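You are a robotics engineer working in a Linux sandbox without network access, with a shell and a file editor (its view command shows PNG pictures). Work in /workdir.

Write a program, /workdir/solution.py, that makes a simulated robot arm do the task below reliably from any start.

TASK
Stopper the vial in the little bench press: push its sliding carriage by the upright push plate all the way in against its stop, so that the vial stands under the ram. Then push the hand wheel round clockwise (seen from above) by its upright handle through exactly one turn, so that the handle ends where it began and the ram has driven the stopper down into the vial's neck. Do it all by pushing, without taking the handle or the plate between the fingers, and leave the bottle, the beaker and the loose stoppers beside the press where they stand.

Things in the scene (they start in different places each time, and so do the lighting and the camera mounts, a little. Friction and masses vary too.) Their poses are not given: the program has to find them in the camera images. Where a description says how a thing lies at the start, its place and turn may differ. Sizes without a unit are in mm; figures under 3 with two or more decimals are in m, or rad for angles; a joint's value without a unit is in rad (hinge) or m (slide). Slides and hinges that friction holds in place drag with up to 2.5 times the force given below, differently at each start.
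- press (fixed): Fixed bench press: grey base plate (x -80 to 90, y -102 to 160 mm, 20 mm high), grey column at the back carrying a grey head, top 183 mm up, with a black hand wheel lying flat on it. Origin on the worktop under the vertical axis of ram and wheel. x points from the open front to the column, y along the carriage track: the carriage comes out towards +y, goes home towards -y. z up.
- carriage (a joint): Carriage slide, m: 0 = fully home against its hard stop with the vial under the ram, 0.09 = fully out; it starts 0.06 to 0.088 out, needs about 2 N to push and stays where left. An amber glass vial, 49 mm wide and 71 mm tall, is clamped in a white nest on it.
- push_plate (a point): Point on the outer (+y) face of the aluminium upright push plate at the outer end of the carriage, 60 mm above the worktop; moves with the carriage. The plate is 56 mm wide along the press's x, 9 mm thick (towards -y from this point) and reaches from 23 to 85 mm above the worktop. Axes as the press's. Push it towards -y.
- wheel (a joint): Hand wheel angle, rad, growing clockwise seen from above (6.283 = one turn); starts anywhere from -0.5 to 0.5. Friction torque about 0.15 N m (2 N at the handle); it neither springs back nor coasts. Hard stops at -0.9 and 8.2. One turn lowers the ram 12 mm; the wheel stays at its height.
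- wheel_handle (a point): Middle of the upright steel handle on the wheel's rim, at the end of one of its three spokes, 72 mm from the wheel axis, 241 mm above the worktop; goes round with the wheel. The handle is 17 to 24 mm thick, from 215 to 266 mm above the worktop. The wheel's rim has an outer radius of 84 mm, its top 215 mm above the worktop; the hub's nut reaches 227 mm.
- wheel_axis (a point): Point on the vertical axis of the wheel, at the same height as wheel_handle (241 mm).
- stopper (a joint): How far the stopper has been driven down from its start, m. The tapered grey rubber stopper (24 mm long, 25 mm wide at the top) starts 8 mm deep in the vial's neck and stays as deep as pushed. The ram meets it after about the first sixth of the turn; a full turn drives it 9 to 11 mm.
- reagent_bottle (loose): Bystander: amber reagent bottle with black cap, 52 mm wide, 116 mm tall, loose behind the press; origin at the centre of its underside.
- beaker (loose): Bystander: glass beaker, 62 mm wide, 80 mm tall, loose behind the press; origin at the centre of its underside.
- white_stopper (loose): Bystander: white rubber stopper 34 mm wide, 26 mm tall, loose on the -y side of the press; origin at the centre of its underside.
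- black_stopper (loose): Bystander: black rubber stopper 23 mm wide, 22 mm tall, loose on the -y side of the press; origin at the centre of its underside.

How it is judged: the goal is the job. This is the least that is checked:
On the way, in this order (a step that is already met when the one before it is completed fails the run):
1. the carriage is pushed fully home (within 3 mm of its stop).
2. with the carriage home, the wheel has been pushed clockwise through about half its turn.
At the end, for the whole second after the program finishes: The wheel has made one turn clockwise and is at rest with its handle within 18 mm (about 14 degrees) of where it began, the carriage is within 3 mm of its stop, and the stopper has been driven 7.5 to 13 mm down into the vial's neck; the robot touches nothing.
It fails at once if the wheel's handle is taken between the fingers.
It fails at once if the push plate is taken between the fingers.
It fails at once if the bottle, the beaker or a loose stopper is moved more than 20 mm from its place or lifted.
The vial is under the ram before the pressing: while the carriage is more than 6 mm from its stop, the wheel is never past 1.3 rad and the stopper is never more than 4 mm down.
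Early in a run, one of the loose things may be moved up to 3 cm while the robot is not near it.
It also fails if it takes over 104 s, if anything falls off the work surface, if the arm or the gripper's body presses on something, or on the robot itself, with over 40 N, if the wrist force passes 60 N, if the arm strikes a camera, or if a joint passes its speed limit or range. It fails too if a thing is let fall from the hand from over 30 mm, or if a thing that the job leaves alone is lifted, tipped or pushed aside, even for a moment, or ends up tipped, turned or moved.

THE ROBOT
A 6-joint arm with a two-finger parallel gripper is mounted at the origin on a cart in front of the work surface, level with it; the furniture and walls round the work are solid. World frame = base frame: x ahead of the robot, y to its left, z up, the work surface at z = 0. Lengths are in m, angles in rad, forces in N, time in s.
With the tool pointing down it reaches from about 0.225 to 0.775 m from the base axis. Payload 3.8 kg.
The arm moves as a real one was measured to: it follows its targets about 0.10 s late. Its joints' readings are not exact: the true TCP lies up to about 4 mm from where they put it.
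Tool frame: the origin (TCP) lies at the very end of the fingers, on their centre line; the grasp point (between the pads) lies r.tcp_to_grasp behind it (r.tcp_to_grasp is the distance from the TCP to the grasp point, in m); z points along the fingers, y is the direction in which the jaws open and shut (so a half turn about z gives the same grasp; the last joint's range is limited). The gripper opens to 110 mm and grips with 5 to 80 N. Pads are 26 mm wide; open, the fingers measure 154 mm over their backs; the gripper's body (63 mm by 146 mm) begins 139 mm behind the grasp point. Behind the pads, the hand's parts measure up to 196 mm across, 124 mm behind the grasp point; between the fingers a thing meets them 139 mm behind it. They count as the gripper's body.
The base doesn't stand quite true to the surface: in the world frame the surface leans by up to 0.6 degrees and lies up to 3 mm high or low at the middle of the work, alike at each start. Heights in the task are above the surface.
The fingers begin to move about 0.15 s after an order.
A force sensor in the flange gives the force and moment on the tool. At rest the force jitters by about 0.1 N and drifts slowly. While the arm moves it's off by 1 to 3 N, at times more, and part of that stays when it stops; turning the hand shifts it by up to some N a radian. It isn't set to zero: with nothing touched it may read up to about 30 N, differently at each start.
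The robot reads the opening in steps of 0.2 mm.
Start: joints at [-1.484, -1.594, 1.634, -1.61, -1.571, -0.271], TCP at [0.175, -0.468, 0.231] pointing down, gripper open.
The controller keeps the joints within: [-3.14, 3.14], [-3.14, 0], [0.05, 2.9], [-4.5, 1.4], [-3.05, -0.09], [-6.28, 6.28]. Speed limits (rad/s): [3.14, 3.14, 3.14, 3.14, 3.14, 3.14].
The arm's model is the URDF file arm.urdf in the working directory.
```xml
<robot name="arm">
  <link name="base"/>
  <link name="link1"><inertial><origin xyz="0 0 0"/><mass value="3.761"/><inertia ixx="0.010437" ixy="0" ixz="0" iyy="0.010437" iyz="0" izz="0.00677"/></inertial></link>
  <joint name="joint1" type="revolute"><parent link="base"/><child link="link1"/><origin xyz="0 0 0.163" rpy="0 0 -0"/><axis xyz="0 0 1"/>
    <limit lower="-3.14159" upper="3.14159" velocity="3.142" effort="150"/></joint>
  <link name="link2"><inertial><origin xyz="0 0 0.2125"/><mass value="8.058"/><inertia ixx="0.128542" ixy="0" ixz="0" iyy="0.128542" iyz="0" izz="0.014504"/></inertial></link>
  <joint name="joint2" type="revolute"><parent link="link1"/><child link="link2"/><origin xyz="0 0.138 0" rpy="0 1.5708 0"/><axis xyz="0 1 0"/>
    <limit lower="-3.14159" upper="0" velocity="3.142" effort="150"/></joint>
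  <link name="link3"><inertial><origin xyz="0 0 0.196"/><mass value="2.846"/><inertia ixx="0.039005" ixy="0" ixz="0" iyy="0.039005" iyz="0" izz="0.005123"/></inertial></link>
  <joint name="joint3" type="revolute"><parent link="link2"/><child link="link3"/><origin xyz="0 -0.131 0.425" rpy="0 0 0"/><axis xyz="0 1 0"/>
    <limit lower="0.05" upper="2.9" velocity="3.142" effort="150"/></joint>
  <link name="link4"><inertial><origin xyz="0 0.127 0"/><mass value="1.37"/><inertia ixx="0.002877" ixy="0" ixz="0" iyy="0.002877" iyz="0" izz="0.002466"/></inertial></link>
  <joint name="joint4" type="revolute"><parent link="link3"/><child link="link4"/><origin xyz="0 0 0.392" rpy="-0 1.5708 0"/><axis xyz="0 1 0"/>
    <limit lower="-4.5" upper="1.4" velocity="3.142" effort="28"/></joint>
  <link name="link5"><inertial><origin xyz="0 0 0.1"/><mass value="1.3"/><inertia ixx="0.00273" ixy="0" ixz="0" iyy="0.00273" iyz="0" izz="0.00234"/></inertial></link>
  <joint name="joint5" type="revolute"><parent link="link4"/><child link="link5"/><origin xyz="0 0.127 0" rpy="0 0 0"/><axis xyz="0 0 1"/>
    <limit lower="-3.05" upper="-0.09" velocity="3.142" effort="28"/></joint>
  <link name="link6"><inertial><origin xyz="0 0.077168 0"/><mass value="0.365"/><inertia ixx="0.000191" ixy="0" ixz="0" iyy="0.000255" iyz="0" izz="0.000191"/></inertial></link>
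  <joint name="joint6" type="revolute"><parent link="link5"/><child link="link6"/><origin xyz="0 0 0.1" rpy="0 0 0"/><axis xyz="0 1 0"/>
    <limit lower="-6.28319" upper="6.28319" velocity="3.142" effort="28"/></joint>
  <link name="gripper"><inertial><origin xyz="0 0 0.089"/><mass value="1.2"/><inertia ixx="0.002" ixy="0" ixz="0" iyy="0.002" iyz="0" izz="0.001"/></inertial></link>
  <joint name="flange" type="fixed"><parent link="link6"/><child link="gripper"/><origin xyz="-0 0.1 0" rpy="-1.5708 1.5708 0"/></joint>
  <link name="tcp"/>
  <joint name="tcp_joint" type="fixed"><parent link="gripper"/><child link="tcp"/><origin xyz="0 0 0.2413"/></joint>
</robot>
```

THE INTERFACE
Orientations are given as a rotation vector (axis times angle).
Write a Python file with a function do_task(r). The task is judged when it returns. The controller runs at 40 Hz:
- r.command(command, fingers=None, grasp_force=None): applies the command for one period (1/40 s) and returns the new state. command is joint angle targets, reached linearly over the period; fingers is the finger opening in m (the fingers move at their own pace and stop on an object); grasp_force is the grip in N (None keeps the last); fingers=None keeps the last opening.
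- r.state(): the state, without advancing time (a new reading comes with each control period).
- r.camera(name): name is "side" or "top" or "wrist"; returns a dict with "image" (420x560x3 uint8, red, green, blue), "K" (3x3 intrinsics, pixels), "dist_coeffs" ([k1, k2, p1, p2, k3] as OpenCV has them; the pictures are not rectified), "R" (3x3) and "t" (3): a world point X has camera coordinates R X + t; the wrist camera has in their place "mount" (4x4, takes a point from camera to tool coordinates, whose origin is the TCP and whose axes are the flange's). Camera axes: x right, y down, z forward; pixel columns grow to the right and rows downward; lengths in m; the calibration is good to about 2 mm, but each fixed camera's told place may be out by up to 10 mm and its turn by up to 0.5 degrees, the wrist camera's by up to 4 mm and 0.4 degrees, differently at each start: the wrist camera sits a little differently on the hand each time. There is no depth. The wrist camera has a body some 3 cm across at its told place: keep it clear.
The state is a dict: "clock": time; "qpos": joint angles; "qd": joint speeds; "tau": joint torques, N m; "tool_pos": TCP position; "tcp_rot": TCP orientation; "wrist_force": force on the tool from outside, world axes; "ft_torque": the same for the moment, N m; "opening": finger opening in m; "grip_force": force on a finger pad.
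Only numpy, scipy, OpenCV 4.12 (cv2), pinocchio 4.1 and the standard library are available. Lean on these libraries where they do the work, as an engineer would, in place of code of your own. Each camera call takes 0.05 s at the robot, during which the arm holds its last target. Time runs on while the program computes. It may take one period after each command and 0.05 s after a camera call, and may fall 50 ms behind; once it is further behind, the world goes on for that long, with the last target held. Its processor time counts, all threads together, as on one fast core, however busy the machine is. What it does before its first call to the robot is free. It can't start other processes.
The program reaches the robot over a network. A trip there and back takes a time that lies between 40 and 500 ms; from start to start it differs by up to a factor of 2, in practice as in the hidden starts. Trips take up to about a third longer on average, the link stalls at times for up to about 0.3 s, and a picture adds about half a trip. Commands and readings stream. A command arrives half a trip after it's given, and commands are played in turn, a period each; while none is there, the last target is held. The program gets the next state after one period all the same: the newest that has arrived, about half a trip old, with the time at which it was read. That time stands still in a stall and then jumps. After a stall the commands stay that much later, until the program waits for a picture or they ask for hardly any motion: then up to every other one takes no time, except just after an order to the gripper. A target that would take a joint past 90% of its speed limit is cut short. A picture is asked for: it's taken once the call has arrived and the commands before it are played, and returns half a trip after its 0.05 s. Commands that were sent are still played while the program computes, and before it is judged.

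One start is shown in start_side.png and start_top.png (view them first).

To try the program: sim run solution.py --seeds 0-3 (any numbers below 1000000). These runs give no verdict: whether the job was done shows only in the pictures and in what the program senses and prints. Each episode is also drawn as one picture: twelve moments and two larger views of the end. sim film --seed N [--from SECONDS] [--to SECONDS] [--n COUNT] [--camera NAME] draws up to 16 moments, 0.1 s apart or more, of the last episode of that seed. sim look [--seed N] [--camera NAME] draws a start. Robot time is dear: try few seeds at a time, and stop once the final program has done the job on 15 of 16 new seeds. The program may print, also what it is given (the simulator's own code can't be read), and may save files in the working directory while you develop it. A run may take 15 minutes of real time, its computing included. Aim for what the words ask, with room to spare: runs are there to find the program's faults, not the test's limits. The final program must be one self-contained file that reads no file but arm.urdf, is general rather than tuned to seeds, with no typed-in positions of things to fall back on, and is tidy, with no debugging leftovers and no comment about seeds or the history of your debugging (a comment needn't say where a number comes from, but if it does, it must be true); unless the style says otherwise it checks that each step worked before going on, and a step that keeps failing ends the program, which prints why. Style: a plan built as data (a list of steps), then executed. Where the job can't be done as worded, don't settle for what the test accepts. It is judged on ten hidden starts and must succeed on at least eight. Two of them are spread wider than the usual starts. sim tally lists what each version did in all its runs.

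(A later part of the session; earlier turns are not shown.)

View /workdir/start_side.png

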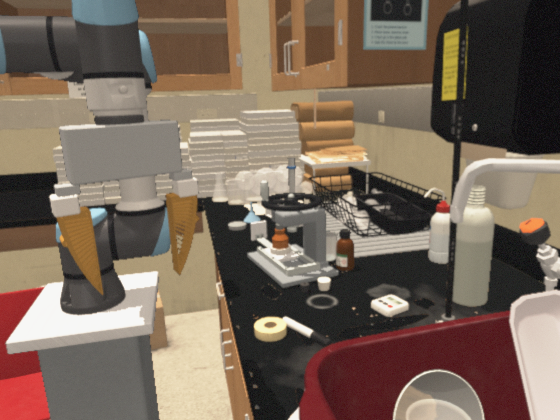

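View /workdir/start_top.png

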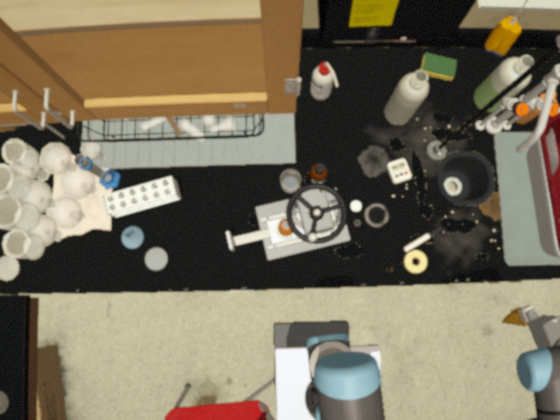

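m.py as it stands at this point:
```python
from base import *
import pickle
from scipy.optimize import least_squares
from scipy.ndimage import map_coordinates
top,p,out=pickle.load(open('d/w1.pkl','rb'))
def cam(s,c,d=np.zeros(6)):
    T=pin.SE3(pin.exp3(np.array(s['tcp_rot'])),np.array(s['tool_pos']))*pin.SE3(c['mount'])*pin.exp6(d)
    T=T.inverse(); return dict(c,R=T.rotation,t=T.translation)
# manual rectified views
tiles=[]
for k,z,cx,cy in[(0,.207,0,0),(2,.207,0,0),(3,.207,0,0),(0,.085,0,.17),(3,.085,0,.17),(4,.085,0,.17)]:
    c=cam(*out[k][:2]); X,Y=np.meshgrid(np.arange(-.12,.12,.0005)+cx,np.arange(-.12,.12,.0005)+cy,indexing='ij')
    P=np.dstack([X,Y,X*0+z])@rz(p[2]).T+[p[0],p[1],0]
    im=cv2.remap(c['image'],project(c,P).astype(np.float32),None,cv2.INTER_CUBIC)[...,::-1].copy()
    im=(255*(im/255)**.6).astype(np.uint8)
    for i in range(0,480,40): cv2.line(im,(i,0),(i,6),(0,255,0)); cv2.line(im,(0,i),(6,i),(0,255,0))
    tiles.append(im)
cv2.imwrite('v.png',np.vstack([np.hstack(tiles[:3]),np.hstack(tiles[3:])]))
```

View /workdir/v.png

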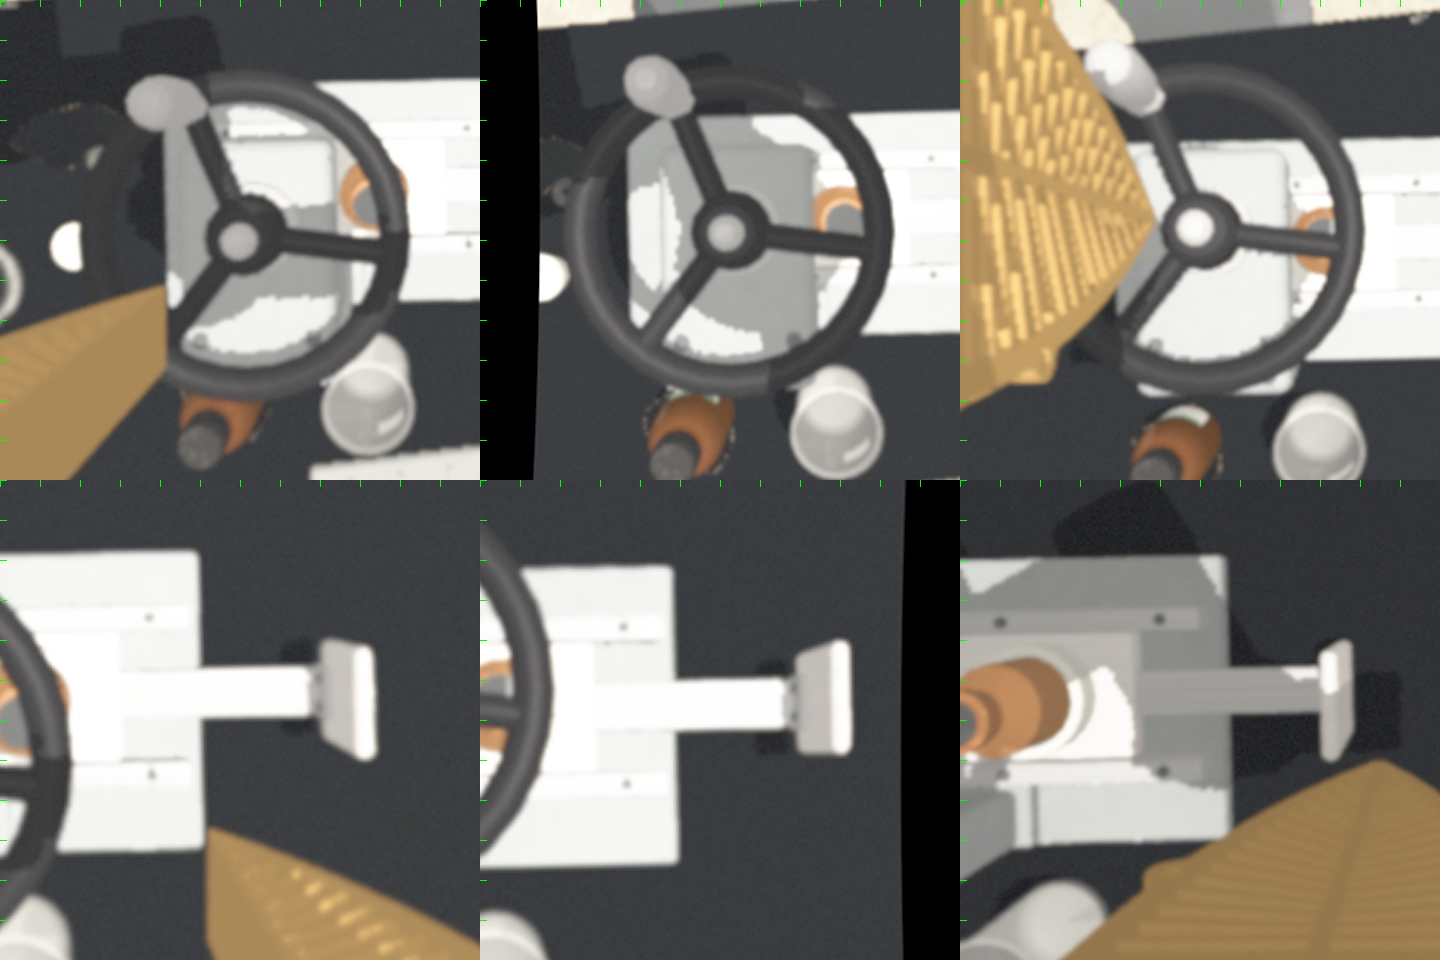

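```bash
cd /workdir; cat > solution.py <<'E'
"""Stopper the vial: push the press's carriage home, then push its hand wheel round once.

The top camera finds the press roughly and two wrist pictures fix its pose. All pushing
is done with the back of one finger of the shut hand. Every push is checked in a new
wrist picture. Units are m, rad, s and N; places are in the press's frame unless said.
"""
from collections import namedtuple

import cv2
import numpy as np
import pinocchio as pin
from scipy.ndimage import gaussian_filter1d, map_coordinates
from scipy.optimize import least_squares

cv2.setNumThreads(1)

PERIOD = 1 / 40
TURN = 2 * np.pi

# The press.
BASE_X, BASE_Y, BASE_TOP = (-0.080, 0.090), (-0.102, 0.160), 0.020
RIM_RADIUS, RIM_TUBE, WHEEL_Z = 0.075, 0.009, 0.206
HUB_RADIUS, SPOKE_HALF_WIDTH = 0.020, 0.006
HANDLE_RADIUS = 0.072
PLATE_TOP, PLATE_HOME, TRAVEL = 0.085, 0.160, 0.090

# Looking: fingertip place and hand heading of the two wrist pictures.
BACK_VIEW = ((-0.04, 0.04, 0.33), np.pi)
MAIN_VIEW = ((0.02, 0.07, 0.33), 0.0)
CLEAR_Z = 0.30              # fingertip height that clears the handle

# Pushing the plate.
PLATE_PUSH_Z = 0.058
PLATE_LEAN = np.radians(15)  # keeps the hand's body away from the wheel
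PLATE_REACH = 0.004         # from the fingertip to the plate's face when they touch
PLATE_STANDOFF = 0.018
STOP_MARGIN = 0.007         # the stop is felt for this far either side of where it should be
STOP_FORCE = 12.0
CREEP_SPEED, CREEP_LEAD = 0.004, 0.0012
HOME_TOLERANCE = 0.003

# Pushing the handle.
HANDLE_PUSH_Z = 0.234
HANDLE_LEAN = np.radians(15)  # keeps the wrist and its camera over the wheel, off the wall cabinet
HANDLE_REACH = 0.021        # from the fingers' centre line to the handle's when they touch
HANDLE_STANDOFF = 0.20      # rad
LAST_STRETCH = 0.20         # rad of the turn kept back until the wheel has been looked at
WHEEL_TOLERANCE = 0.05      # rad

# Moving.
FREE_SPEED, PUSH_SPEED, NEAR_SPEED = 0.25, 0.05, 0.10
JOINT_SPEED = 1.5
FORCE_LIMIT = 28.0
ATTEMPTS = 3


class Failure(Exception):
    """A step did not do what it should."""


# ---------------------------------------------------------------- geometry

def rotation(axis, angle):
    return pin.utils.rotate(axis, float(angle))


def transform(pose, points):
    return points @ pose.rotation.T + pose.translation


def hand_pose(tip, heading, lean=np.eye(3)):
    """The hand pointing down, its x axis along `heading`, then leaned in its own frame."""
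    return pin.SE3(rotation("z", heading) @ rotation("x", np.pi) @ lean, np.array(tip, float))


def plate_pose(y, z=PLATE_PUSH_Z):
    """The hand as it touches a push plate whose face is at y."""
    return hand_pose((0, y + PLATE_REACH, z), 0, rotation("x", -PLATE_LEAN))


def wheel_points(angle, along, across, z):
    """Points `along` the spoke at this wheel angle and `across` it, clockwise."""
    c, s = np.cos(angle), np.sin(angle)
    return np.stack(np.broadcast_arrays(-along * c + across * s, along * s + across * c, z), -1)


def handle_pose(angle, z=HANDLE_PUSH_Z):
    """The hand as it touches the handle from behind, the wheel being at this angle."""
    radius = HANDLE_RADIUS + 0.02 * np.tan(HANDLE_LEAN)  # they touch some 20 mm above the tip
    return hand_pose(wheel_points(angle, radius, -HANDLE_REACH, z), -angle, rotation("y", -HANDLE_LEAN))


# ---------------------------------------------------------------- vision

class View:
    """A grey picture with its camera's calibration; `pose` takes camera to world coordinates."""

    def __init__(self, shot, pose):
        self.grey = cv2.cvtColor(shot["image"], cv2.COLOR_RGB2GRAY).astype(np.float32)
        self.K, self.k1, self.pose = shot["K"], shot["dist_coeffs"][0], pose

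    def project(self, points, frame=pin.SE3.Identity()):
        """Pixels of points given in `frame`. The lenses have first-order radial distortion only."""
        seen = transform(self.pose.actInv(frame), points)
        xy = seen[..., :2] / seen[..., 2:]
        xy = xy * (1 + self.k1 * np.minimum((xy ** 2).sum(-1, keepdims=True), 2))
        return xy * np.diag(self.K)[:2] + self.K[:2, 2]

    def sample(self, pixels):
        return map_coordinates(self.grey, [pixels[..., 1], pixels[..., 0]], order=1, mode="nearest")

    def shade(self, points, frame=pin.SE3.Identity()):
        """Log brightness at these points: its differences hardly depend on the lighting."""
        return np.log(self.sample(self.project(points, frame)) + 15)


def match_press(view, centre, half_size, yaws, cell):
    """Search a world rectangle for a dark wheel above a bright base plate; return the best pose."""
    pad = int(0.22 / cell)
    x, y = np.meshgrid(*[c + cell * np.arange(-int(h / cell) - pad, int(h / cell) + pad + 1)
                         for c, h in zip(centre, half_size)], indexing="ij")
    u, v = np.meshgrid(*[cell * np.arange(-pad, pad + 1)] * 2, indexing="ij")

    def layer(z):
        return view.shade(np.dstack([x, y, np.full_like(x, z)]))

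    def contrast(image, bright, dark):
        kernel = bright / bright.sum() - dark / dark.sum()
        return cv2.matchTemplate(image, kernel.astype(np.float32), cv2.TM_CCORR)

    radius = np.hypot(u, v)
    wheel = contrast(layer(WHEEL_Z), (radius > 0.045) & (radius < 0.062), abs(radius - RIM_RADIUS) < 0.007)
    base, scores = layer(BASE_TOP), []
    for yaw in yaws:
        px, py = u * np.cos(yaw) + v * np.sin(yaw), v * np.cos(yaw) - u * np.sin(yaw)
        outside = np.max([BASE_X[0] - px, px - BASE_X[1], BASE_Y[0] - py, py - BASE_Y[1]], axis=0)
        band = abs(outside) < 0.016
        scores.append(wheel + contrast(base, band & (outside < 0), band & (outside >= 0)))
    k, i, j = np.unravel_index(np.argmax(scores), np.shape(scores))
    if scores[k][i, j] < 0.8:
        raise Failure("nothing in the picture looks like the press")
    return pin.SE3(rotation("z", yaws[k]), np.array([x[i + pad, j + pad], y[i + pad, j + pad], 0]))


def press_outline():
    """Points on the fixed dark/bright edges of the press, and the direction to the bright side."""
    points, normals = [], []
    for y in np.linspace(0.085, 0.152, 12):
        points += [(BASE_X[0], y, BASE_TOP), (BASE_X[1], y, BASE_TOP)]
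        normals += [(1, 0, 0), (-1, 0, 0)]
    for x in np.r_[np.linspace(-0.074, -0.04, 10), np.linspace(0.04, 0.084, 10)]:
        points.append((x, BASE_Y[1], BASE_TOP))
        normals.append((0, -1, 0))
    for radius, side, count in ((RIM_RADIUS - RIM_TUBE, -1, 72), (HUB_RADIUS, 1, 24)):
        outward = wheel_points(np.linspace(0, TURN, count, endpoint=False), 1, 0, 0)
        points += list(radius * outward + (0, 0, WHEEL_Z))
        normals += list(side * outward)
    return np.array(points), np.array(normals, float)


def find_edges(view, press, reach):
    """The outline points whose edge shows within `reach` pixels, with its pixel and normal."""
    points, normals = press_outline()
    pixels = view.project(points, press)
    normal = view.project(points + 0.001 * normals, press) - pixels
    normal /= np.linalg.norm(normal, axis=1, keepdims=True)
    steps = np.arange(-reach - 2, reach + 2.1, 0.5)
    profile = view.sample(pixels[:, None] + steps[:, None] * normal[:, None])
    rise = gaussian_filter1d(np.log(profile + 15), 1.5, order=1)[:, 4:-4]
    near_peak = abs(steps - steps[4 + rise.argmax(1), None]) <= 2
    weight = near_peak * np.maximum(np.gradient(profile, axis=1), 1e-6)
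    offset = (weight * steps).sum(1) / weight.sum(1)
    found = rise.max(1) > 0.07
    return points[found], (pixels + offset[:, None] * normal)[found], normal[found]


def fit_press(views, press):
    """Fit the press's pose and the wrist camera's mount error to the edges in the views."""
    # Expected spread of the press's shift and turn, then of the camera's.
    spread = np.array([0.05, 0.05, 0.003, 0.005, 0.005, 0.2] + [0.003] * 3 + [0.005] * 3)

    def misfit(p, edges):
        seen = []
        for view, (points, pixels, normal) in zip(views, edges):
            seen.append(((view.project(points, frame(view, p)) - pixels) * normal).sum(1))
        return np.concatenate(seen)

    def frame(view, p):
        """The press's pose as it seems to a camera that is taken to sit where it was told."""
        return view.pose * (view.pose * pin.exp6(p[6:])).actInv(press * pin.exp6(p[:6]))

    p = np.zeros(12)
    for reach in (9, 6, 3, 2):
        edges = [find_edges(view, frame(view, p), reach) for view in views]
        p = least_squares(lambda p: np.r_[misfit(p, edges), p / spread], p,
                          x_scale=spread, loss="soft_l1", f_scale=0.7, max_nfev=12).x
    share = (abs(misfit(p, edges)) < 1).sum() / (len(views) * len(press_outline()[0]))
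    if share < 0.5:
        raise Failure(f"only {share:.0%} of the press's outline was found")
    return press * pin.exp6(p[:6]), pin.exp6(p[6:])


def read_plate(view, press):
    """The y of the push plate's outer face, from its top edge against the dark worktop."""
    ys = PLATE_HOME + np.arange(-0.01, TRAVEL + 0.015, 0.00025)
    x, y = np.meshgrid(np.linspace(-0.02, 0.02, 15), ys)
    points = np.dstack([x, y, np.full_like(x, PLATE_TOP)])
    drop = np.median(view.shade(points - (0, 0.003, 0), press) - view.shade(points + (0, 0.003, 0), press), axis=1)
    if drop.max() < 0.4:
        raise Failure("the push plate is not to be seen")
    fall = -gaussian_filter1d(view.sample(view.project(points, press)).mean(1), 4, order=1)
    return ys[np.argmax(fall * (drop > 0.7 * drop.max()))]


def read_wheel(view, press):
    """The wheel's angle within a turn: the spokes give it finely, the handle tells them apart."""
    angles = np.arange(0, TURN / 3, 0.002)
    spokes = angles[:, None, None] + TURN / 3 * np.arange(3)[:, None]
    along = np.linspace(0.028, 0.060, 12)

    def shade(across):
        return view.shade(wheel_points(spokes, along, across, WHEEL_Z), press).mean((1, 2))

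    inner, outer = SPOKE_HALF_WIDTH - 0.0015, SPOKE_HALF_WIDTH + 0.0015
    contrast = (shade(outer) + shade(-outer) - shade(inner) - shade(-inner)) / 2
    ends = spokes[contrast.argmax()]
    offsets = np.array([-0.003, 0, 0.003])
    foot = wheel_points(ends[..., None], HANDLE_RADIUS + offsets[:, None], offsets, WHEEL_Z + 0.018)
    brightness = view.shade(foot, press).mean((1, 2))
    if contrast.max() < 0.25 or brightness.max() - np.median(brightness) < 0.25:
        raise Failure("the wheel's spokes and handle are not to be seen")
    return ends[brightness.argmax(), 0]


# ---------------------------------------------------------------- motion

def eased(duration, ramp=0.3):
    """Progress from 0 to 1 for each period: constant speed between smooth ramps."""
    ramp = np.hanning(int(ramp / PERIOD) + 2)
    speed = np.convolve(np.ones(max(int(duration / PERIOD), 1)), ramp)
    return np.cumsum(speed) / speed.sum()


class Arm:
    """Streams joint targets, and stops if the force on the hand grows too large."""

    def __init__(self, robot):
        self.robot = robot
        self.model = pin.buildModelFromUrdf("arm.urdf")
        self.data = self.model.createData()
        self.tcp = self.model.getFrameId("tcp")
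        self.state = robot.state()
        self.target = np.array(self.state["qpos"])
        self.fingers = None
        self.zero_force()

    def forward(self, q):
        pin.framesForwardKinematics(self.model, self.data, np.asarray(q))
        return self.data.oMf[self.tcp].copy()

    def inverse(self, pose, q):
        """The joint angles near q that put the TCP at this world pose."""
        for _ in range(60):
            error = pin.log6(self.forward(q).actInv(pose)).vector
            if np.linalg.norm(error) < 1e-6:
                if np.all(q > self.model.lowerPositionLimit + 0.03) and np.all(q < self.model.upperPositionLimit - 0.03):
                    return q
                break
            step = np.linalg.solve(pin.computeFrameJacobian(self.model, self.data, q, self.tcp), error)
            q = q + step / max(1, abs(step).max() / 0.3)
        raise Failure(f"the hand cannot reach {pose.translation.round(3)}")

    def raw_force(self):
        return pin.exp3(np.asarray(self.state["tcp_rot"])).T @ self.state["wrist_force"]

    def zero_force(self):
        self.bias = self.raw_force()

    def force(self):
        """Size of the force on the hand; the sensor's offset mostly turns with the hand."""
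        return np.linalg.norm(self.raw_force() - self.bias)

    def lag(self):
        """How far the last reading of the TCP is from its target."""
        return np.linalg.norm(self.forward(self.target).translation - self.forward(self.state["qpos"]).translation)

    def send(self, q):
        self.target = q
        self.state = self.robot.command(q, fingers=self.fingers)
        self.fingers = None

    def play(self, targets):
        """Send the targets in turn; on too large a force, go back the way they came."""
        for i, q in enumerate(targets):
            self.send(q)
            if self.force() > FORCE_LIMIT:
                force = self.force()
                for back in targets[max(i - 40, 0):i][::-1]:
                    self.send(back)
                raise Failure(f"the hand met a force of {force:.0f} N")

    def settle(self):
        """Wait until the readings show the arm at rest on its target."""
        for _ in range(int(3 / PERIOD)):
            self.send(self.target)
            if abs(self.state["qpos"] - self.target).max() < 0.002 and abs(self.state["qd"]).max() < 0.01:
                return
        raise Failure("the arm does not come to rest on its target")

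    def swing(self, goal):
        """Move straight in joint space."""
        start = self.target
        self.play([start + s * (goal - start) for s in eased(abs(goal - start).max() / JOINT_SPEED, 0.6)])

    def follow(self, path, duration):
        """Move the TCP along path(s), s from 0 to 1."""
        targets = [self.target]
        for s in eased(duration):
            targets.append(self.inverse(path(s), targets[-1]))
        self.play(targets[1:])

    def line(self, goal, speed):
        """Move the TCP straight to a world pose."""
        start = self.forward(self.target)
        shift, turn = goal.translation - start.translation, pin.log3(start.rotation.T @ goal.rotation)
        self.follow(lambda s: pin.SE3(start.rotation @ pin.exp3(s * turn), start.translation + s * shift),
                    max(np.linalg.norm(shift) / speed, np.linalg.norm(turn) / (0.5 * JOINT_SPEED)))

    def photograph(self, mount_error=pin.SE3.Identity()):
        self.settle()
        shot = self.robot.camera("wrist")
        return View(shot, self.forward(self.target) * pin.SE3(np.asarray(shot["mount"])) * mount_error)


# ---------------------------------------------------------------- the job

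class Job:
    """What is known about the press, and the actions and checks that the plan is made of."""

    def __init__(self, robot):
        self.robot, self.arm = robot, Arm(robot)
        self.press = self.mount_error = None
        self.plate = self.wheel = self.wheel_start = None
        self.stop_felt = False
        self.slack = 0.0  # how far the wheel stays behind the angle that it is pushed to

    def move(self, pose, speed=FREE_SPEED):
        self.arm.line(self.press * pose, speed)

    def rise(self, height):
        """Lift the fingertips straight up to this height above the worktop."""
        pose = self.arm.forward(self.arm.target)
        if pose.translation[2] < height - 0.01:
            pose.translation = np.r_[pose.translation[:2], height]
            self.arm.line(pose, FREE_SPEED)

    def go_to_view(self, view):
        """Swing to a view, the last joint turning no further than it must."""
        goal = self.press * hand_pose(*view)
        seed = self.arm.target.copy()
        here = self.arm.forward(seed).translation
        seed[0] += np.arctan2(*goal.translation[1::-1]) - np.arctan2(*here[1::-1])
        # From this wrist angle on there is room for the whole clockwise turn.
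        seed[5] = seed[0] - self.yaw() - view[1] - np.pi + (TURN if view is BACK_VIEW else 0)
        self.arm.swing(self.arm.inverse(goal, seed))

    def yaw(self):
        return pin.rpy.matrixToRpy(self.press.rotation)[2]

    def read(self, view):
        self.plate = read_plate(view, self.press)
        expected = np.pi if self.wheel_start is None else self.wheel_start + 0.1
        angle = read_wheel(view, self.press)
        self.wheel = angle

    def look(self):
        pass
E
cat > m.py <<'E'
from solution import *
import pickle,time
top,p,out=pickle.load(open('d/w1.pkl','rb'))
def V(s,c): return View(c,pin.SE3(pin.exp3(np.array(s['tcp_rot'])),np.array(s['tool_pos']))*pin.SE3(c['mount']))
t=time.time()
P=match_press(View(top,pin.SE3(top['R'],top['t']).inverse()),(.52,.05),(.2,.35),np.radians(np.arange(-60,61,5)),.005);print(P.translation,pin.log3(P.rotation),time.time()-t)
for ks in[(2,3),(0,3),(0,2,3),(1,2)]:
    vs=[V(*out[k][:2]) for k in ks]; t=time.time()
    Q=match_press(vs[0],P.translation[:2],(.04,.04),pin.log3(P.rotation)[2]+np.radians(np.arange(-8,9,2)),.003)
    Q,M=fit_press(vs,Q); print(ks,Q.translation.round(4),pin.log3(Q.rotation).round(4),pin.log6(M).vector.round(4),time.time()-t)
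    for v in vs:
        v.pose=v.pose*M
        pts,pix,n=find_edges(v,Q,2); e=((pix-v.project(pts,Q))*n).sum(1); r=np.hypot(*pts[:,:2].T)
        print('  ',[(m.sum(),np.median(e[m]).round(2)) for m in (r>.1,abs(r-.066)<.003,r<.03)],read_wheel(v,Q),end=' ')
        try: print(read_plate(v,Q))
        except Failure as f: print(f)
E
python3 m.py
```

```text
[0.505 0.095 0.   ] [ 0.         -0.         -0.08726646] 0.06916666030883789
(2, 3) [0.4981 0.0976 0.0005] [-0.0109  0.0051 -0.0814] [-0.0016 -0.0021  0.0002  0.0012  0.0059  0.0008] 0.15998053550720215
   [(np.int64(44), np.float64(-0.06)), (np.int64(45), np.float64(-0.13)), (np.int64(18), np.float64(-0.15))] 5.910790204786391 the push plate is not to be seen
   [(np.int64(44), np.float64(0.03)), (np.int64(32), np.float64(0.1)), (np.int64(18), np.float64(0.03))] 5.912790204786391 0.2365000000000001
(0, 3) [ 0.4977  0.098  -0.    ] [-0.009   0.0068 -0.0827] [-0.0016 -0.0018 -0.0003  0.0021  0.0054  0.001 ] 0.14992952346801758
Traceback (most recent call last):
  File "/workdir/m.py", line 14, in <module>
    print('  ',[(m.sum(),np.median(e[m]).round(2)) for m in (r>.1,abs(r-.066)<.003,r<.03)],read_wheel(v,Q),end=' ')
                                                                                           ~~~~~~~~~~^^^^^
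  File "/workdir/solution.py", line 231, in read_wheel
    raise Failure("the wheel's spokes and handle are not to be seen")
solution.Failure: the wheel's spokes and handle are not to be seen
```

```bash
cd /workdir; python3 - <<'E'
s=open('solution.py').read()
s=s[:s.index('# ---------------------------------------------------------------- the job')]
s=s.replace('''        self.grey = cv2.cvtColor(shot["image"], cv2.COLOR_RGB2GRAY).astype(np.float32)
''','''        # The weakest colour: metal and grey paint stay bright, the orange fingers go dark.
        self.grey = shot["image"].min(axis=2).astype(np.float32)
''')
s=s.replace("BACK_VIEW = ((-0.04, 0.04, 0.33), np.pi)\nMAIN_VIEW = ((0.02, 0.07, 0.33), 0.0)","BACK_VIEW, MAIN_VIEW = (-0.05, 0.04, 0.33), (0.025, 0.07, 0.33)")
s=s.replace("# Looking: fingertip place and hand heading of the two wrist pictures.","# Looking: fingertip places for the wrist pictures.")
s=s.replace("LAST_STRETCH = 0.20 ","LAST_STRETCH = 0.30 ")
s+='''# ---------------------------------------------------------------- the job

class Job:
    """What is known about the press, and the actions and checks that the plan is made of."""

    def __init__(self, robot):
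        self.robot, self.arm = robot, Arm(robot)
        self.press = self.mount_error = None
        self.plate = self.wheel = self.wheel_start = None
        self.heading = 0.0  # of the hand, counting whole turns
        self.slack = 0.0    # how far the wheel stays behind the angle that it is pushed to

    def yaw(self):
        return pin.rpy.matrixToRpy(self.press.rotation)[2]

    def move(self, pose, speed):
        self.arm.line(self.press * pose, speed)

    def rise(self):
        """Lift the hand straight up until it clears the press."""
        pose = self.arm.forward(self.arm.target)
        if pose.translation[2] < CLEAR_Z - 0.01:
            pose.translation = np.r_[pose.translation[:2], CLEAR_Z]
            self.arm.line(pose, FREE_SPEED)

    def fly(self, pose, heading):
        """Go to a pose above the press, with the last joint wound to suit this heading."""
        self.rise()
        goal, seed = self.press * pose, self.arm.target.copy()
        here = self.arm.forward(seed).translation
        seed[0] += np.arctan2(*goal.translation[1::-1]) - np.arctan2(*here[1::-1])
        seed[5] = seed[0] - self.yaw() - heading - np.pi
        self.heading = heading
        self.arm.swing(self.arm.inverse(goal, seed))

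    def look(self):
        """Read the plate's place and the wheel's angle anew."""
        heading = TURN * round(self.heading / TURN)
        self.fly(hand_pose(MAIN_VIEW, heading), heading)
        view = self.arm.photograph(self.mount_error)
        self.plate = read_plate(view, self.press)
        least = self.wheel - 0.1  # the wheel is only pushed on, by less than a turn at a time
        self.wheel = least + (read_wheel(view, self.press) - least) % TURN

    # Actions.

    def spot_press(self):
        shot = self.robot.camera("top")
        view = View(shot, pin.SE3(np.asarray(shot["R"]), np.asarray(shot["t"])).inverse())
        self.press = match_press(view, *SEARCH_AREA, np.radians(np.arange(-60, 61, 5)), 0.005)

    def measure_press(self):
        """Take two pictures half a turn of the hand apart, which shows up the mount error."""
        self.arm.fingers = 0.0
        views = []
        for tip, heading in ((BACK_VIEW, -np.pi), (MAIN_VIEW, 0.0)):
            self.fly(hand_pose(tip, heading), heading)
            views.append(self.arm.photograph())
        main = views[-1]
        rough = match_press(main, self.press.translation[:2], (0.045, 0.045),
                            self.yaw() + np.radians(np.arange(-10, 11, 2)), 0.003)
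        self.press, self.mount_error = fit_press(views, rough)
        main.pose = main.pose * self.mount_error
        self.plate = read_plate(main, self.press)
        self.wheel = self.wheel_start = (read_wheel(main, self.press) + np.pi) % TURN - np.pi

    def push_carriage(self):
        """Push the plate to just short of home, then creep on until the stop is felt."""
        behind, near = self.plate + PLATE_STANDOFF, PLATE_HOME + STOP_MARGIN
        self.fly(plate_pose(behind, CLEAR_Z), 0.0)
        self.arm.zero_force()
        self.move(plate_pose(behind), DESCENT_SPEED)
        self.move(plate_pose(near), PUSH_SPEED)
        self.arm.settle()
        self.arm.zero_force()
        y = near
        while self.arm.force() < STOP_FORCE and y > PLATE_HOME - STOP_MARGIN:
            if self.arm.lag() < CREEP_LEAD:  # limits the overrun, however late the readings are
                y -= CREEP_SPEED * PERIOD
            self.arm.send(self.arm.inverse(self.press * plate_pose(y), self.arm.target))
        self.arm.settle()
        self.stop_felt = self.arm.force() > STOP_FORCE / 2
        self.move(plate_pose(y + PLATE_STANDOFF), PUSH_SPEED)

    def push_wheel(self, turned):
        """Come down behind the handle and push it on until the wheel has turned this far."""
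        first, last = self.wheel - HANDLE_STANDOFF, self.wheel_start + turned + self.slack
        self.fly(handle_pose(first, CLEAR_Z), -first)
        self.arm.zero_force()
        self.move(handle_pose(first), DESCENT_SPEED / 2)
        self.sweep(first, last)
        self.arm.settle()
        self.sweep(last, last - HANDLE_STANDOFF / 2)
        self.heading = -last

    def sweep(self, first, last):
        self.arm.follow(lambda s: self.press * handle_pose(first + s * (last - first)),
                        abs(last - first) * HANDLE_RADIUS / PUSH_SPEED)

    # Checks.

    def check_reach(self):
        if not 0.3 < np.linalg.norm(self.press.translation) < 0.72:
            raise Failure("the press is out of reach")

    def check_ready(self):
        if self.arm.state["opening"] > 0.003:
            raise Failure("the fingers have not shut")
        if abs(self.wheel_start) > 0.9:
            raise Failure(f"the wheel seems to start at {self.wheel_start:.2f} rad")

    def check_home(self):
        self.look()
        if not self.stop_felt:
            raise Failure("the carriage's stop was not felt")
        if abs(self.plate - PLATE_HOME) > HOME_TOLERANCE:
            raise Failure(f"the carriage is {1000 * (self.plate - PLATE_HOME):.1f} mm from home")

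    def check_turned(self, turned, tolerance):
        self.check_home()
        short = self.wheel_start + turned - self.wheel
        if abs(short) < HANDLE_STANDOFF:  # more would be a slip, not an offset
            self.slack += short
        if abs(short) > tolerance:
            raise Failure(f"the wheel has turned {self.wheel - self.wheel_start:.2f} rad, not {turned:.2f}")

    def summary(self):
        if self.wheel is None:
            return ""
        return (f": carriage {1000 * (self.plate - PLATE_HOME):.1f} mm out, "
                f"wheel turned {np.degrees(self.wheel - self.wheel_start):.1f} deg")


Step = namedtuple("Step", "name action check")


def make_plan(job):
    most = TURN - LAST_STRETCH
    return [
        Step("find the press", job.spot_press, job.check_reach),
        Step("measure the press", job.measure_press, job.check_ready),
        Step("push the carriage home", job.push_carriage, job.check_home),
        Step("push the wheel most of the way", lambda: job.push_wheel(most),
             lambda: job.check_turned(most, HANDLE_STANDOFF)),
        Step("finish the turn", lambda: job.push_wheel(TURN),
             lambda: job.check_turned(TURN, WHEEL_TOLERANCE)),
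    ]


def do_task(r):
    job = Job(r)
    for step in make_plan(job):
        for attempt in range(1, ATTEMPTS + 1):
            try:
                step.action()
                step.check()
                print(f"done, {step.name}{job.summary()}")
                break
            except Failure as failure:
                print(f"failed, {step.name} (try {attempt}): {failure}")
        else:
            print(f"stopping: could not {step.name}")
            return
'''
s=s.replace("FREE_SPEED, PUSH_SPEED, NEAR_SPEED = 0.25, 0.05, 0.10","FREE_SPEED, DESCENT_SPEED, PUSH_SPEED = 0.25, 0.16, 0.05")
s=s.replace("# Looking:","SEARCH_AREA = (0.52, 0.05), (0.22, 0.40)  # centre and half size of the worktop within reach\n\n# Looking:")
open('solution.py','w').write(s)
E
cat > wrap.py <<'E'

import pickle as _p, os as _o
_task=do_task
class _Rec:
    def __init__(s,r): s.r=r; s.log=[]; s.shots=[]
    def state(s): return s.r.state()
    def command(s,q,fingers=None):
        st=s.r.command(q,fingers=fingers); s.log.append((q.copy(),st)); return st
    def camera(s,n):
        c=s.r.camera(n); s.shots.append((n,c,s.log[-1][0] if s.log else None,len(s.log))); return c
_J=[]
_mp=make_plan
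def make_plan(j): _J.append(j); return _mp(j)
def do_task(r):
    R=_Rec(r)
    try: _task(R)
    finally:
        j=_J[0]; k=len(_o.listdir('d')); n=f'd/r{k}_{int(R.shots[0][1]["K"][0,0]*1e4)%10000}.pkl'
        print(n,j.press.translation.round(4),pin.log3(j.press.rotation).round(4),j.mount_error and pin.log6(j.mount_error).vector.round(4),'start',j.wheel_start,'slack',j.slack)
        _p.dump((R.log,R.shots,j.press.homogeneous,j.mount_error and j.mount_error.homogeneous),open(n,'wb'))
E
cat solution.py wrap.py > dev.py; cat >> dev.py <<'E'
PLATE_HOME=.168; STOP_MARGIN=.024; HOME_TOLERANCE=.03
E
sed -i 's/np.arange(-0.01, TRAVEL/np.arange(-0.025, TRAVEL/' dev.py
sim run dev.py --seeds 0
```

```text
seed 0: stopped at 104.01 s: out of time (104.01 s, 0.06 s of it while the program computed)
  peaks (forces smoothed over 0.04 s; joint_speed as a share of its limit): {'wrist_N': 9.26, 'joint_speed': 0.49}
  printed:
    done, find the press
    done, measure the press: carriage 68.8 mm out, wheel turned 0.0 deg
    d/r2_752.pkl [4.979e-01 9.780e-02 4.000e-04] [-0.0102  0.0062 -0.0819] [-0.0016 -0.0014  0.0001  0.0026  0.0053  0.0009] start -0.37439510239319596 slack 0.0
seed 0 drawn, picture: /workdir/pics/film_3_0.png
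1 run
```

```bash
cd /workdir; cat > pl.py <<'E'
from solution import *
import pickle,sys
log,shots,P,M=pickle.load(open(sys.argv[1],'rb')); P=pin.SE3(P)
class R:
    def state(s): return log[0][1]
a=Arm(R())
t0,t1,st=float(sys.argv[2]),float(sys.argv[3]),int(sys.argv[4])
for q,s in log[::st]:
    if t0<=s['clock']<=t1: print(round(s['clock'],2),(P.actInv(a.forward(q)).translation*1e3).round(1),(P.actInv(a.forward(s['qpos'])).translation*1e3).round(1),(P.rotation.T@s['wrist_force']).round(1))
E
python3 pl.py d/r2*.pkl 5 28 10
```

View /workdir/pics/film_3_0.png

```text
5.17 [ 19.9  59.5 331.4] [  8.1  54.5 332. ] [  1.5  -7.2 -11. ]
5.41 [ 28.1  63.1 330.8] [ 16.9  58.2 331.6] [  3.6  -4.1 -11.1]
5.67 [ 30.7  64.3 330.5] [ 26.2  62.2 331. ] [ 6.8 -3.4 -9.9]
5.9 [ 30.7  64.3 330.5] [ 30.3  64.1 330.5] [  6.9  -3.4 -10. ]
6.6 [ 30.7  64.3 330.5] [ 30.7  64.3 330.5] [  7.   -2.2 -10.7]
6.83 [ 31.3  90.8 327.8] [ 30.7  64.3 330.5] [  6.6  -2.1 -10.7]
7.08 [ 15.9 208.6 310. ] [ 31.2  74.2 329.7] [ 7.  -5.6 -9.3]
7.35 [2.000e-01 2.583e+02 3.001e+02] [ 22.9 179.2 315.3] [ 9.8 -1.5 -8.6]
7.6 [ -0.  258.7 296.5] [  1.4 254.6 300.3] [  6.9  -0.1 -10.7]
7.83 [ -0.  258.7 259.7] [ -0.  258.8 299.1] [ 7.4 -2.3 -8.6]
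8.1 [ -0.  258.7 219.3] [2.000e-01 2.588e+02 2.703e+02] [ 7.6 -1.9 -8.8]
8.34 [ -0.  258.7 179. ] [1.000e-01 2.588e+02 2.314e+02] [ 6.8 -2.9 -8.2]
8.59 [ -0.  258.7 138.7] [1.000e-01 2.588e+02 1.910e+02] [  7.3  -2.4 -10.1]
8.84 [ -0.  258.7  98.3] [1.000e-01 2.588e+02 1.507e+02] [ 6.8 -2.1 -9.5]
9.09 [ -0.  258.7  61.5] [1.000e-01 2.588e+02 1.104e+02] [ 6.6 -2.7 -8.8]
9.35 [ -0.  258.5  58. ] [-1.000e-01  2.587e+02  6.960e+01] [  8.2  -2.2 -10.8]
9.57 [ -0.  248.7  58. ] [-1.000e-01  2.586e+02  5.800e+01] [ 7.4 -2.4 -9.6]
9.83 [ -0.  236.2  58. ] [ -0.  253.9  58. ] [ 7.6 -1.6 -9.1]
10.09 [ -0.  223.6  58. ] [ -0.  241.6  58. ] [ 7.6  2.4 -9.8]
10.33 [ -0.  211.1  58. ] [-1.000e-01  2.295e+02  5.800e+01] [  7.4   2.  -10.8]
10.59 [ -0.  198.8  58. ] [-2.000e-01  2.166e+02  5.790e+01] [  7.    2.2 -10.3]
10.84 [ -0. 196.  58.] [ -0.3 204.   57.9] [  6.1   1.9 -11. ]
11.09 [ -0. 196.  58.] [ -0.2 196.6  57.9] [  6.1   1.4 -11.3]
11.34 [ -0.  195.3  58. ] [ -0.3 196.5  57.9] [  5.9   1.7 -11.5]
11.57 [ -0.  194.7  58. ] [ -0.3 195.9  57.9] [  6.    1.7 -11.3]
11.83 [ -0.  194.2  58. ] [ -0.3 195.3  57.9] [  6.2   1.7 -11.3]
12.08 [ -0.  193.6  58. ] [ -0.3 194.8  57.9] [  6.4   1.5 -11.1]
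12.33 [ -0. 193.  58.] [ -0.3 194.2  57.9] [  6.3   2.1 -10.8]
12.59 [ -0.  192.5  58. ] [ -0.3 193.6  57.9] [  6.1   2.2 -11.1]
12.84 [ -0.  191.9  58. ] [ -0.3 193.1  57.9] [  6.5   2.1 -10.8]
13.1 [ -0.  191.4  58. ] [ -0.3 192.5  57.9] [  6.6   2.1 -11.1]
13.34 [ -0.  190.8  58. ] [ -0.3 192.   57.8] [  6.    1.7 -10.8]
13.58 [ -0.  190.2  58. ] [ -0.3 191.4  57.8] [  5.8   1.7 -10.7]
13.82 [ -0.  189.7  58. ] [ -0.3 190.9  57.8] [  6.    1.6 -10.9]
14.09 [ -0.  189.1  58. ] [ -0.3 190.3  57.8] [  5.5   1.8 -10.9]
14.32 [ -0.  188.6  58. ] [ -0.3 189.8  57.8] [  5.7   2.  -10.9]
14.57 [ -0.  188.1  58. ] [ -0.3 189.3  57.8] [  5.7   1.5 -10.6]
14.83 [ -0.  187.5  58. ] [ -0.3 188.7  57.8] [  5.5   1.4 -11.1]
15.09 [ -0. 187.  58.] [ -0.3 188.1  57.8] [  5.5   1.6 -10.7]
15.35 [ -0.  186.5  58. ] [ -0.3 187.6  57.8] [  5.7   1.2 -10.8]
15.6 [ -0.  185.9  58. ] [ -0.3 187.1  57.8] [  5.6   0.8 -10.9]
15.83 [ -0.  185.3  58. ] [ -0.3 186.5  57.8] [  5.9   1.9 -11.1]
16.1 [ -0.  184.8  58. ] [ -0.3 185.9  57.8] [  6.1   2.2 -10.9]
16.32 [ -0.  184.2  58. ] [ -0.3 185.4  57.8] [  5.3   1.8 -10.8]
16.58 [ -0.  183.7  58. ] [ -0.3 184.8  57.8] [  5.8   2.  -11. ]
16.84 [ -0.  183.3  58. ] [ -0.3 184.4  57.8] [  6.    2.2 -11.3]
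17.09 [ -0.  182.7  58. ] [ -0.3 183.8  57.8] [  5.9   1.7 -10.6]
17.32 [ -0.  182.3  58. ] [ -0.3 183.5  57.8] [  5.8   3.7 -11.6]
17.6 [ -0.  182.2  58. ] [ -0.3 183.4  57.8] [  5.9   5.2 -11.9]
17.84 [ -0.  182.1  58. ] [ -0.4 183.3  57.8] [  5.8   6.4 -11.8]
18.09 [ -0.  182.1  58. ] [ -0.4 183.3  57.8] [  5.8   6.7 -11.7]
18.35 [ -0.  182.1  58. ] [ -0.4 183.3  57.8] [  6.1   6.8 -12. ]
18.57 [ -0.  182.1  58. ] [ -0.4 183.3  57.8] [  6.    6.8 -11.6]
18.83 [ -0.  182.1  58. ] [ -0.4 183.3  57.8] [  5.9   6.9 -11.7]
19.09 [ -0.  182.1  58. ] [ -0.4 183.3  57.8] [  6.    6.6 -12. ]
19.33 [ -0.  182.1  58. ] [ -0.4 183.3  57.8] [  5.9   6.9 -12.2]
19.58 [ -0.  182.1  58. ] [ -0.4 183.3  57.8] [  6.2   6.9 -12. ]
19.82 [ -0.  182.1  58. ] [ -0.4 183.3  57.8] [  6.    6.9 -11.8]
20.09 [ -0.  182.1  58. ] [ -0.4 183.3  57.8] [  6.1   6.9 -11.8]
20.35 [ -0.  182.1  58. ] [ -0.4 183.3  57.8] [  6.2   6.9 -11.8]
20.59 [ -0.  182.1  58. ] [ -0.4 183.3  57.8] [  6.5   6.8 -11.8]
20.82 [ -0.  182.1  58. ] [ -0.4 183.3  57.8] [  6.2   6.6 -11.8]
21.08 [ -0.  182.1  58. ] [ -0.4 183.3  57.8] [  6.1   6.7 -11.9]
21.34 [ -0.  182.1  58. ] [ -0.4 183.3  57.8] [  6.2   6.8 -11.9]
21.6 [ -0.  182.1  58. ] [ -0.4 183.3  57.8] [  6.4   6.7 -11.6]
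21.83 [ -0.  182.1  58. ] [ -0.4 183.3  57.8] [  6.1   7.1 -11.8]
22.1 [ -0.  182.1  58. ] [ -0.4 183.3  57.8] [  6.1   7.  -11.6]
22.15 [ -0.  182.1  58. ] [ -0.4 183.3  57.8] [  5.9   7.1 -11.9]
22.59 [ -0.  182.1  58. ] [ -0.4 183.3  57.8] [  6.3   7.  -11.5]
22.82 [ -0.  182.1  58. ] [ -0.4 183.3  57.8] [  6.2   7.5 -12.1]
23.08 [ -0.  182.1  58. ] [ -0.4 183.3  57.8] [  6.1   7.1 -12. ]
23.33 [ -0.  182.1  58. ] [ -0.4 183.3  57.8] [  6.1   7.1 -11.8]
23.59 [ -0.  182.1  58. ] [ -0.4 183.3  57.8] [  6.4   6.9 -11.7]
23.81 [ -0.  182.1  58. ] [ -0.4 183.3  57.8] [  6.    7.  -11.7]
24.06 [ -0.  182.1  58. ] [ -0.4 183.3  57.8] [  6.2   6.9 -11.9]
24.34 [ -0.  182.1  58. ] [ -0.4 183.3  57.8] [  6.2   6.6 -11.9]
24.57 [ -0.  182.1  58. ] [ -0.4 183.3  57.8] [  6.2   6.9 -12. ]
24.81 [ -0.  182.1  58. ] [ -0.4 183.3  57.8] [  5.9   6.9 -11.8]
25.1 [ -0.  182.1  58. ] [ -0.4 183.3  57.8] [  6.    6.7 -11.8]
25.35 [ -0.  182.1  58. ] [ -0.4 183.3  57.8] [  5.9   6.8 -11.9]
25.59 [ -0.  182.1  58. ] [ -0.4 183.3  57.8] [  6.2   7.  -11.5]
25.83 [ -0.  182.1  58. ] [ -0.4 183.3  57.8] [  6.3   6.7 -11.7]
26.08 [ -0.  182.1  58. ] [ -0.4 183.3  57.8] [  6.    7.  -11.8]
26.35 [ -0.  182.1  58. ] [ -0.4 183.3  57.8] [  6.3   6.9 -11.7]
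26.59 [ -0.  182.1  58. ] [ -0.4 183.3  57.8] [  6.    6.7 -11.7]
26.83 [ -0.  182.1  58. ] [ -0.4 183.3  57.8] [  6.2   6.9 -11.5]
26.92 [ -0.  182.1  58. ] [ -0.4 183.3  57.8] [  6.1   6.8 -11.8]
27.32 [ -0.  182.1  58. ] [ -0.4 183.3  57.8] [  6.4   7.  -11.5]
27.59 [ -0.  182.1  58. ] [ -0.4 183.3  57.8] [  6.2   6.9 -11.7]
27.84 [ -0.  182.1  58. ] [ -0.4 183.3  57.8] [  6.1   6.8 -11.9]
```

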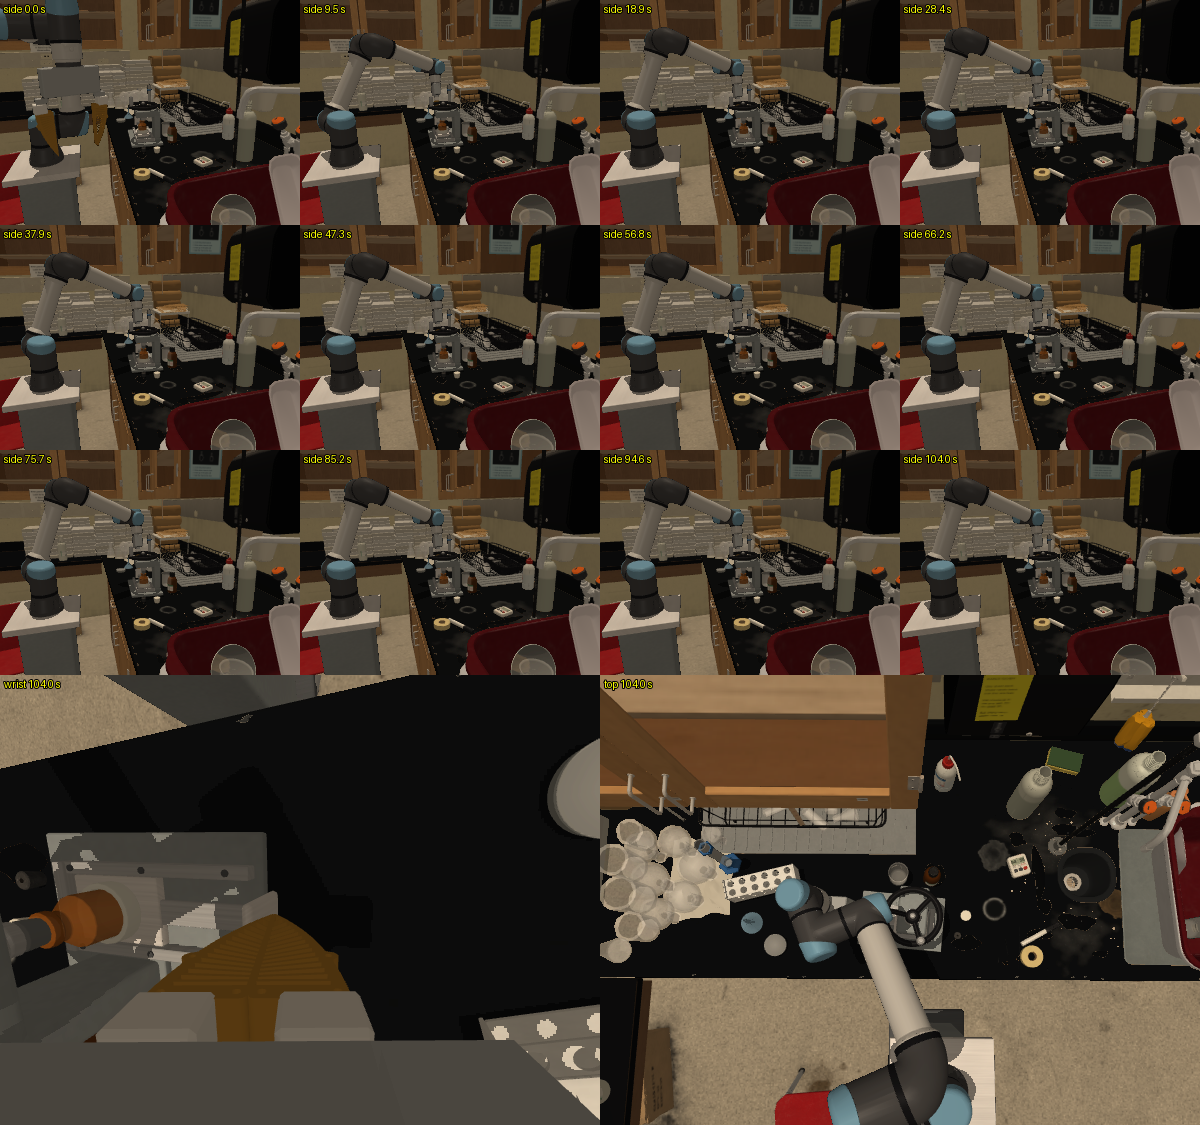

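```bash
cd /workdir; python3 pl.py d/r2*.pkl 9.85 10.15 1; python3 - <<'E'
s=open('solution.py').read()
s=s.replace('''        while self.arm.force() < STOP_FORCE and y > PLATE_HOME - STOP_MARGIN:
            if self.arm.lag() < CREEP_LEAD:  # limits the overrun, however late the readings are
''','''        for _ in range(int(CREEP_TIME / PERIOD)):
            if self.arm.force() > STOP_FORCE or y < PLATE_HOME - STOP_MARGIN:
                break
            if self.arm.lag() < CREEP_LEAD:  # limits the force, however late the readings are
''')
s=s.replace("STOP_FORCE = 12.0\nCREEP_SPEED, CREEP_LEAD = 0.004, 0.0012","STOP_FORCE = 8.0            # on top of the carriage's drag\nCREEP_SPEED, CREEP_TIME = 0.005, 8.0\nCREEP_LEAD = 0.0028         # the arm gives way by about 1 mm for 7 N")
s=s.replace("PLATE_REACH = 0.004 ","PLATE_REACH = 0.008 ").replace("0.085, 0.160, 0.090","0.085, 0.175, 0.090")
s=s.replace('''        start = self.target
        self.play([start + s * (goal - start) for s in eased(abs(goal - start).max() / JOINT_SPEED, 0.6)])
''','''        start = self.target
        distance = np.linalg.norm(self.forward(goal).translation - self.forward(start).translation)
        duration = max(abs(goal - start).max() / JOINT_SPEED, distance / FREE_SPEED)
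        self.play([start + s * (goal - start) for s in eased(duration, 0.6)])
''')
s=s.replace("0.25, 0.16, 0.05","0.30, 0.16, 0.05")
open('solution.py','w').write(s)
E
cat solution.py wrap.py > dev.py; echo "HOME_TOLERANCE=.008" >> dev.py; sim run dev.py --seeds 0
```

```text
9.87 [ -0.  234.9  58. ] [ -0.  252.4  58. ] [ 6.9 -1.8 -9.9]
9.89 [ -0.  233.6  58. ] [ -0.  251.1  58. ] [ 6.3 -2.4 -9.3]
9.92 [ -0.  232.4  58. ] [ -0.  249.9  58. ] [ 7.2 -1.8 -9.1]
9.94 [ -0.  231.1  58. ] [ -0.  248.7  58. ] [ 7.2 -1.7 -9.8]
9.97 [ -0.  229.9  58. ] [ -0.  247.4  58. ] [  6.2  -2.4 -10.2]
9.99 [ -0.  228.6  58. ] [  0.  246.2  58. ] [  6.4  -1.7 -10.1]
10.02 [ -0.  227.4  58. ] [  0.  244.9  58. ] [  6.2  -1.6 -10.3]
10.05 [ -0.  226.1  58. ] [  0.  243.5  58. ] [  6.5   2.7 -10.2]
10.07 [ -0.  224.9  58. ] [ -0.  242.4  58. ] [  7.3   3.4 -10.3]
10.09 [ -0.  223.6  58. ] [ -0.  241.6  58. ] [ 7.6  2.4 -9.8]
10.12 [ -0.  222.4  58. ] [ -0.  240.4  58. ] [  8.4   2.3 -10.7]
10.13 [ -0.  221.1  58. ] [ -0.  239.5  58. ] [  8.5   2.5 -11. ]
seed 0: ran (41.06 s, 0.08 s of it while the program computed)
  peaks (forces smoothed over 0.04 s; joint_speed as a share of its limit): {'wrist_N': 22.35, 'joint_speed': 0.48}
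  printed:
    done, find the press
    done, measure the press: carriage 61.5 mm out, wheel turned 0.0 deg
    failed, push the carriage home (try 1): the arm does not come to rest on its target
    failed, push the carriage home (try 2): the arm does not come to rest on its target
    failed, push the carriage home (try 3): the arm does not come to rest on its target
    stopping: could not push the carriage home
    d/r3_752.pkl [4.979e-01 9.780e-02 4.000e-04] [-0.01    0.0063 -0.0821] [-0.0016 -0.0014  0.0001  0.0027  0.0054  0.0009] start -0.37439510239319596 slack 0.0
seed 0 drawn, picture: /workdir/pics/film_4_0.png
1 run
```

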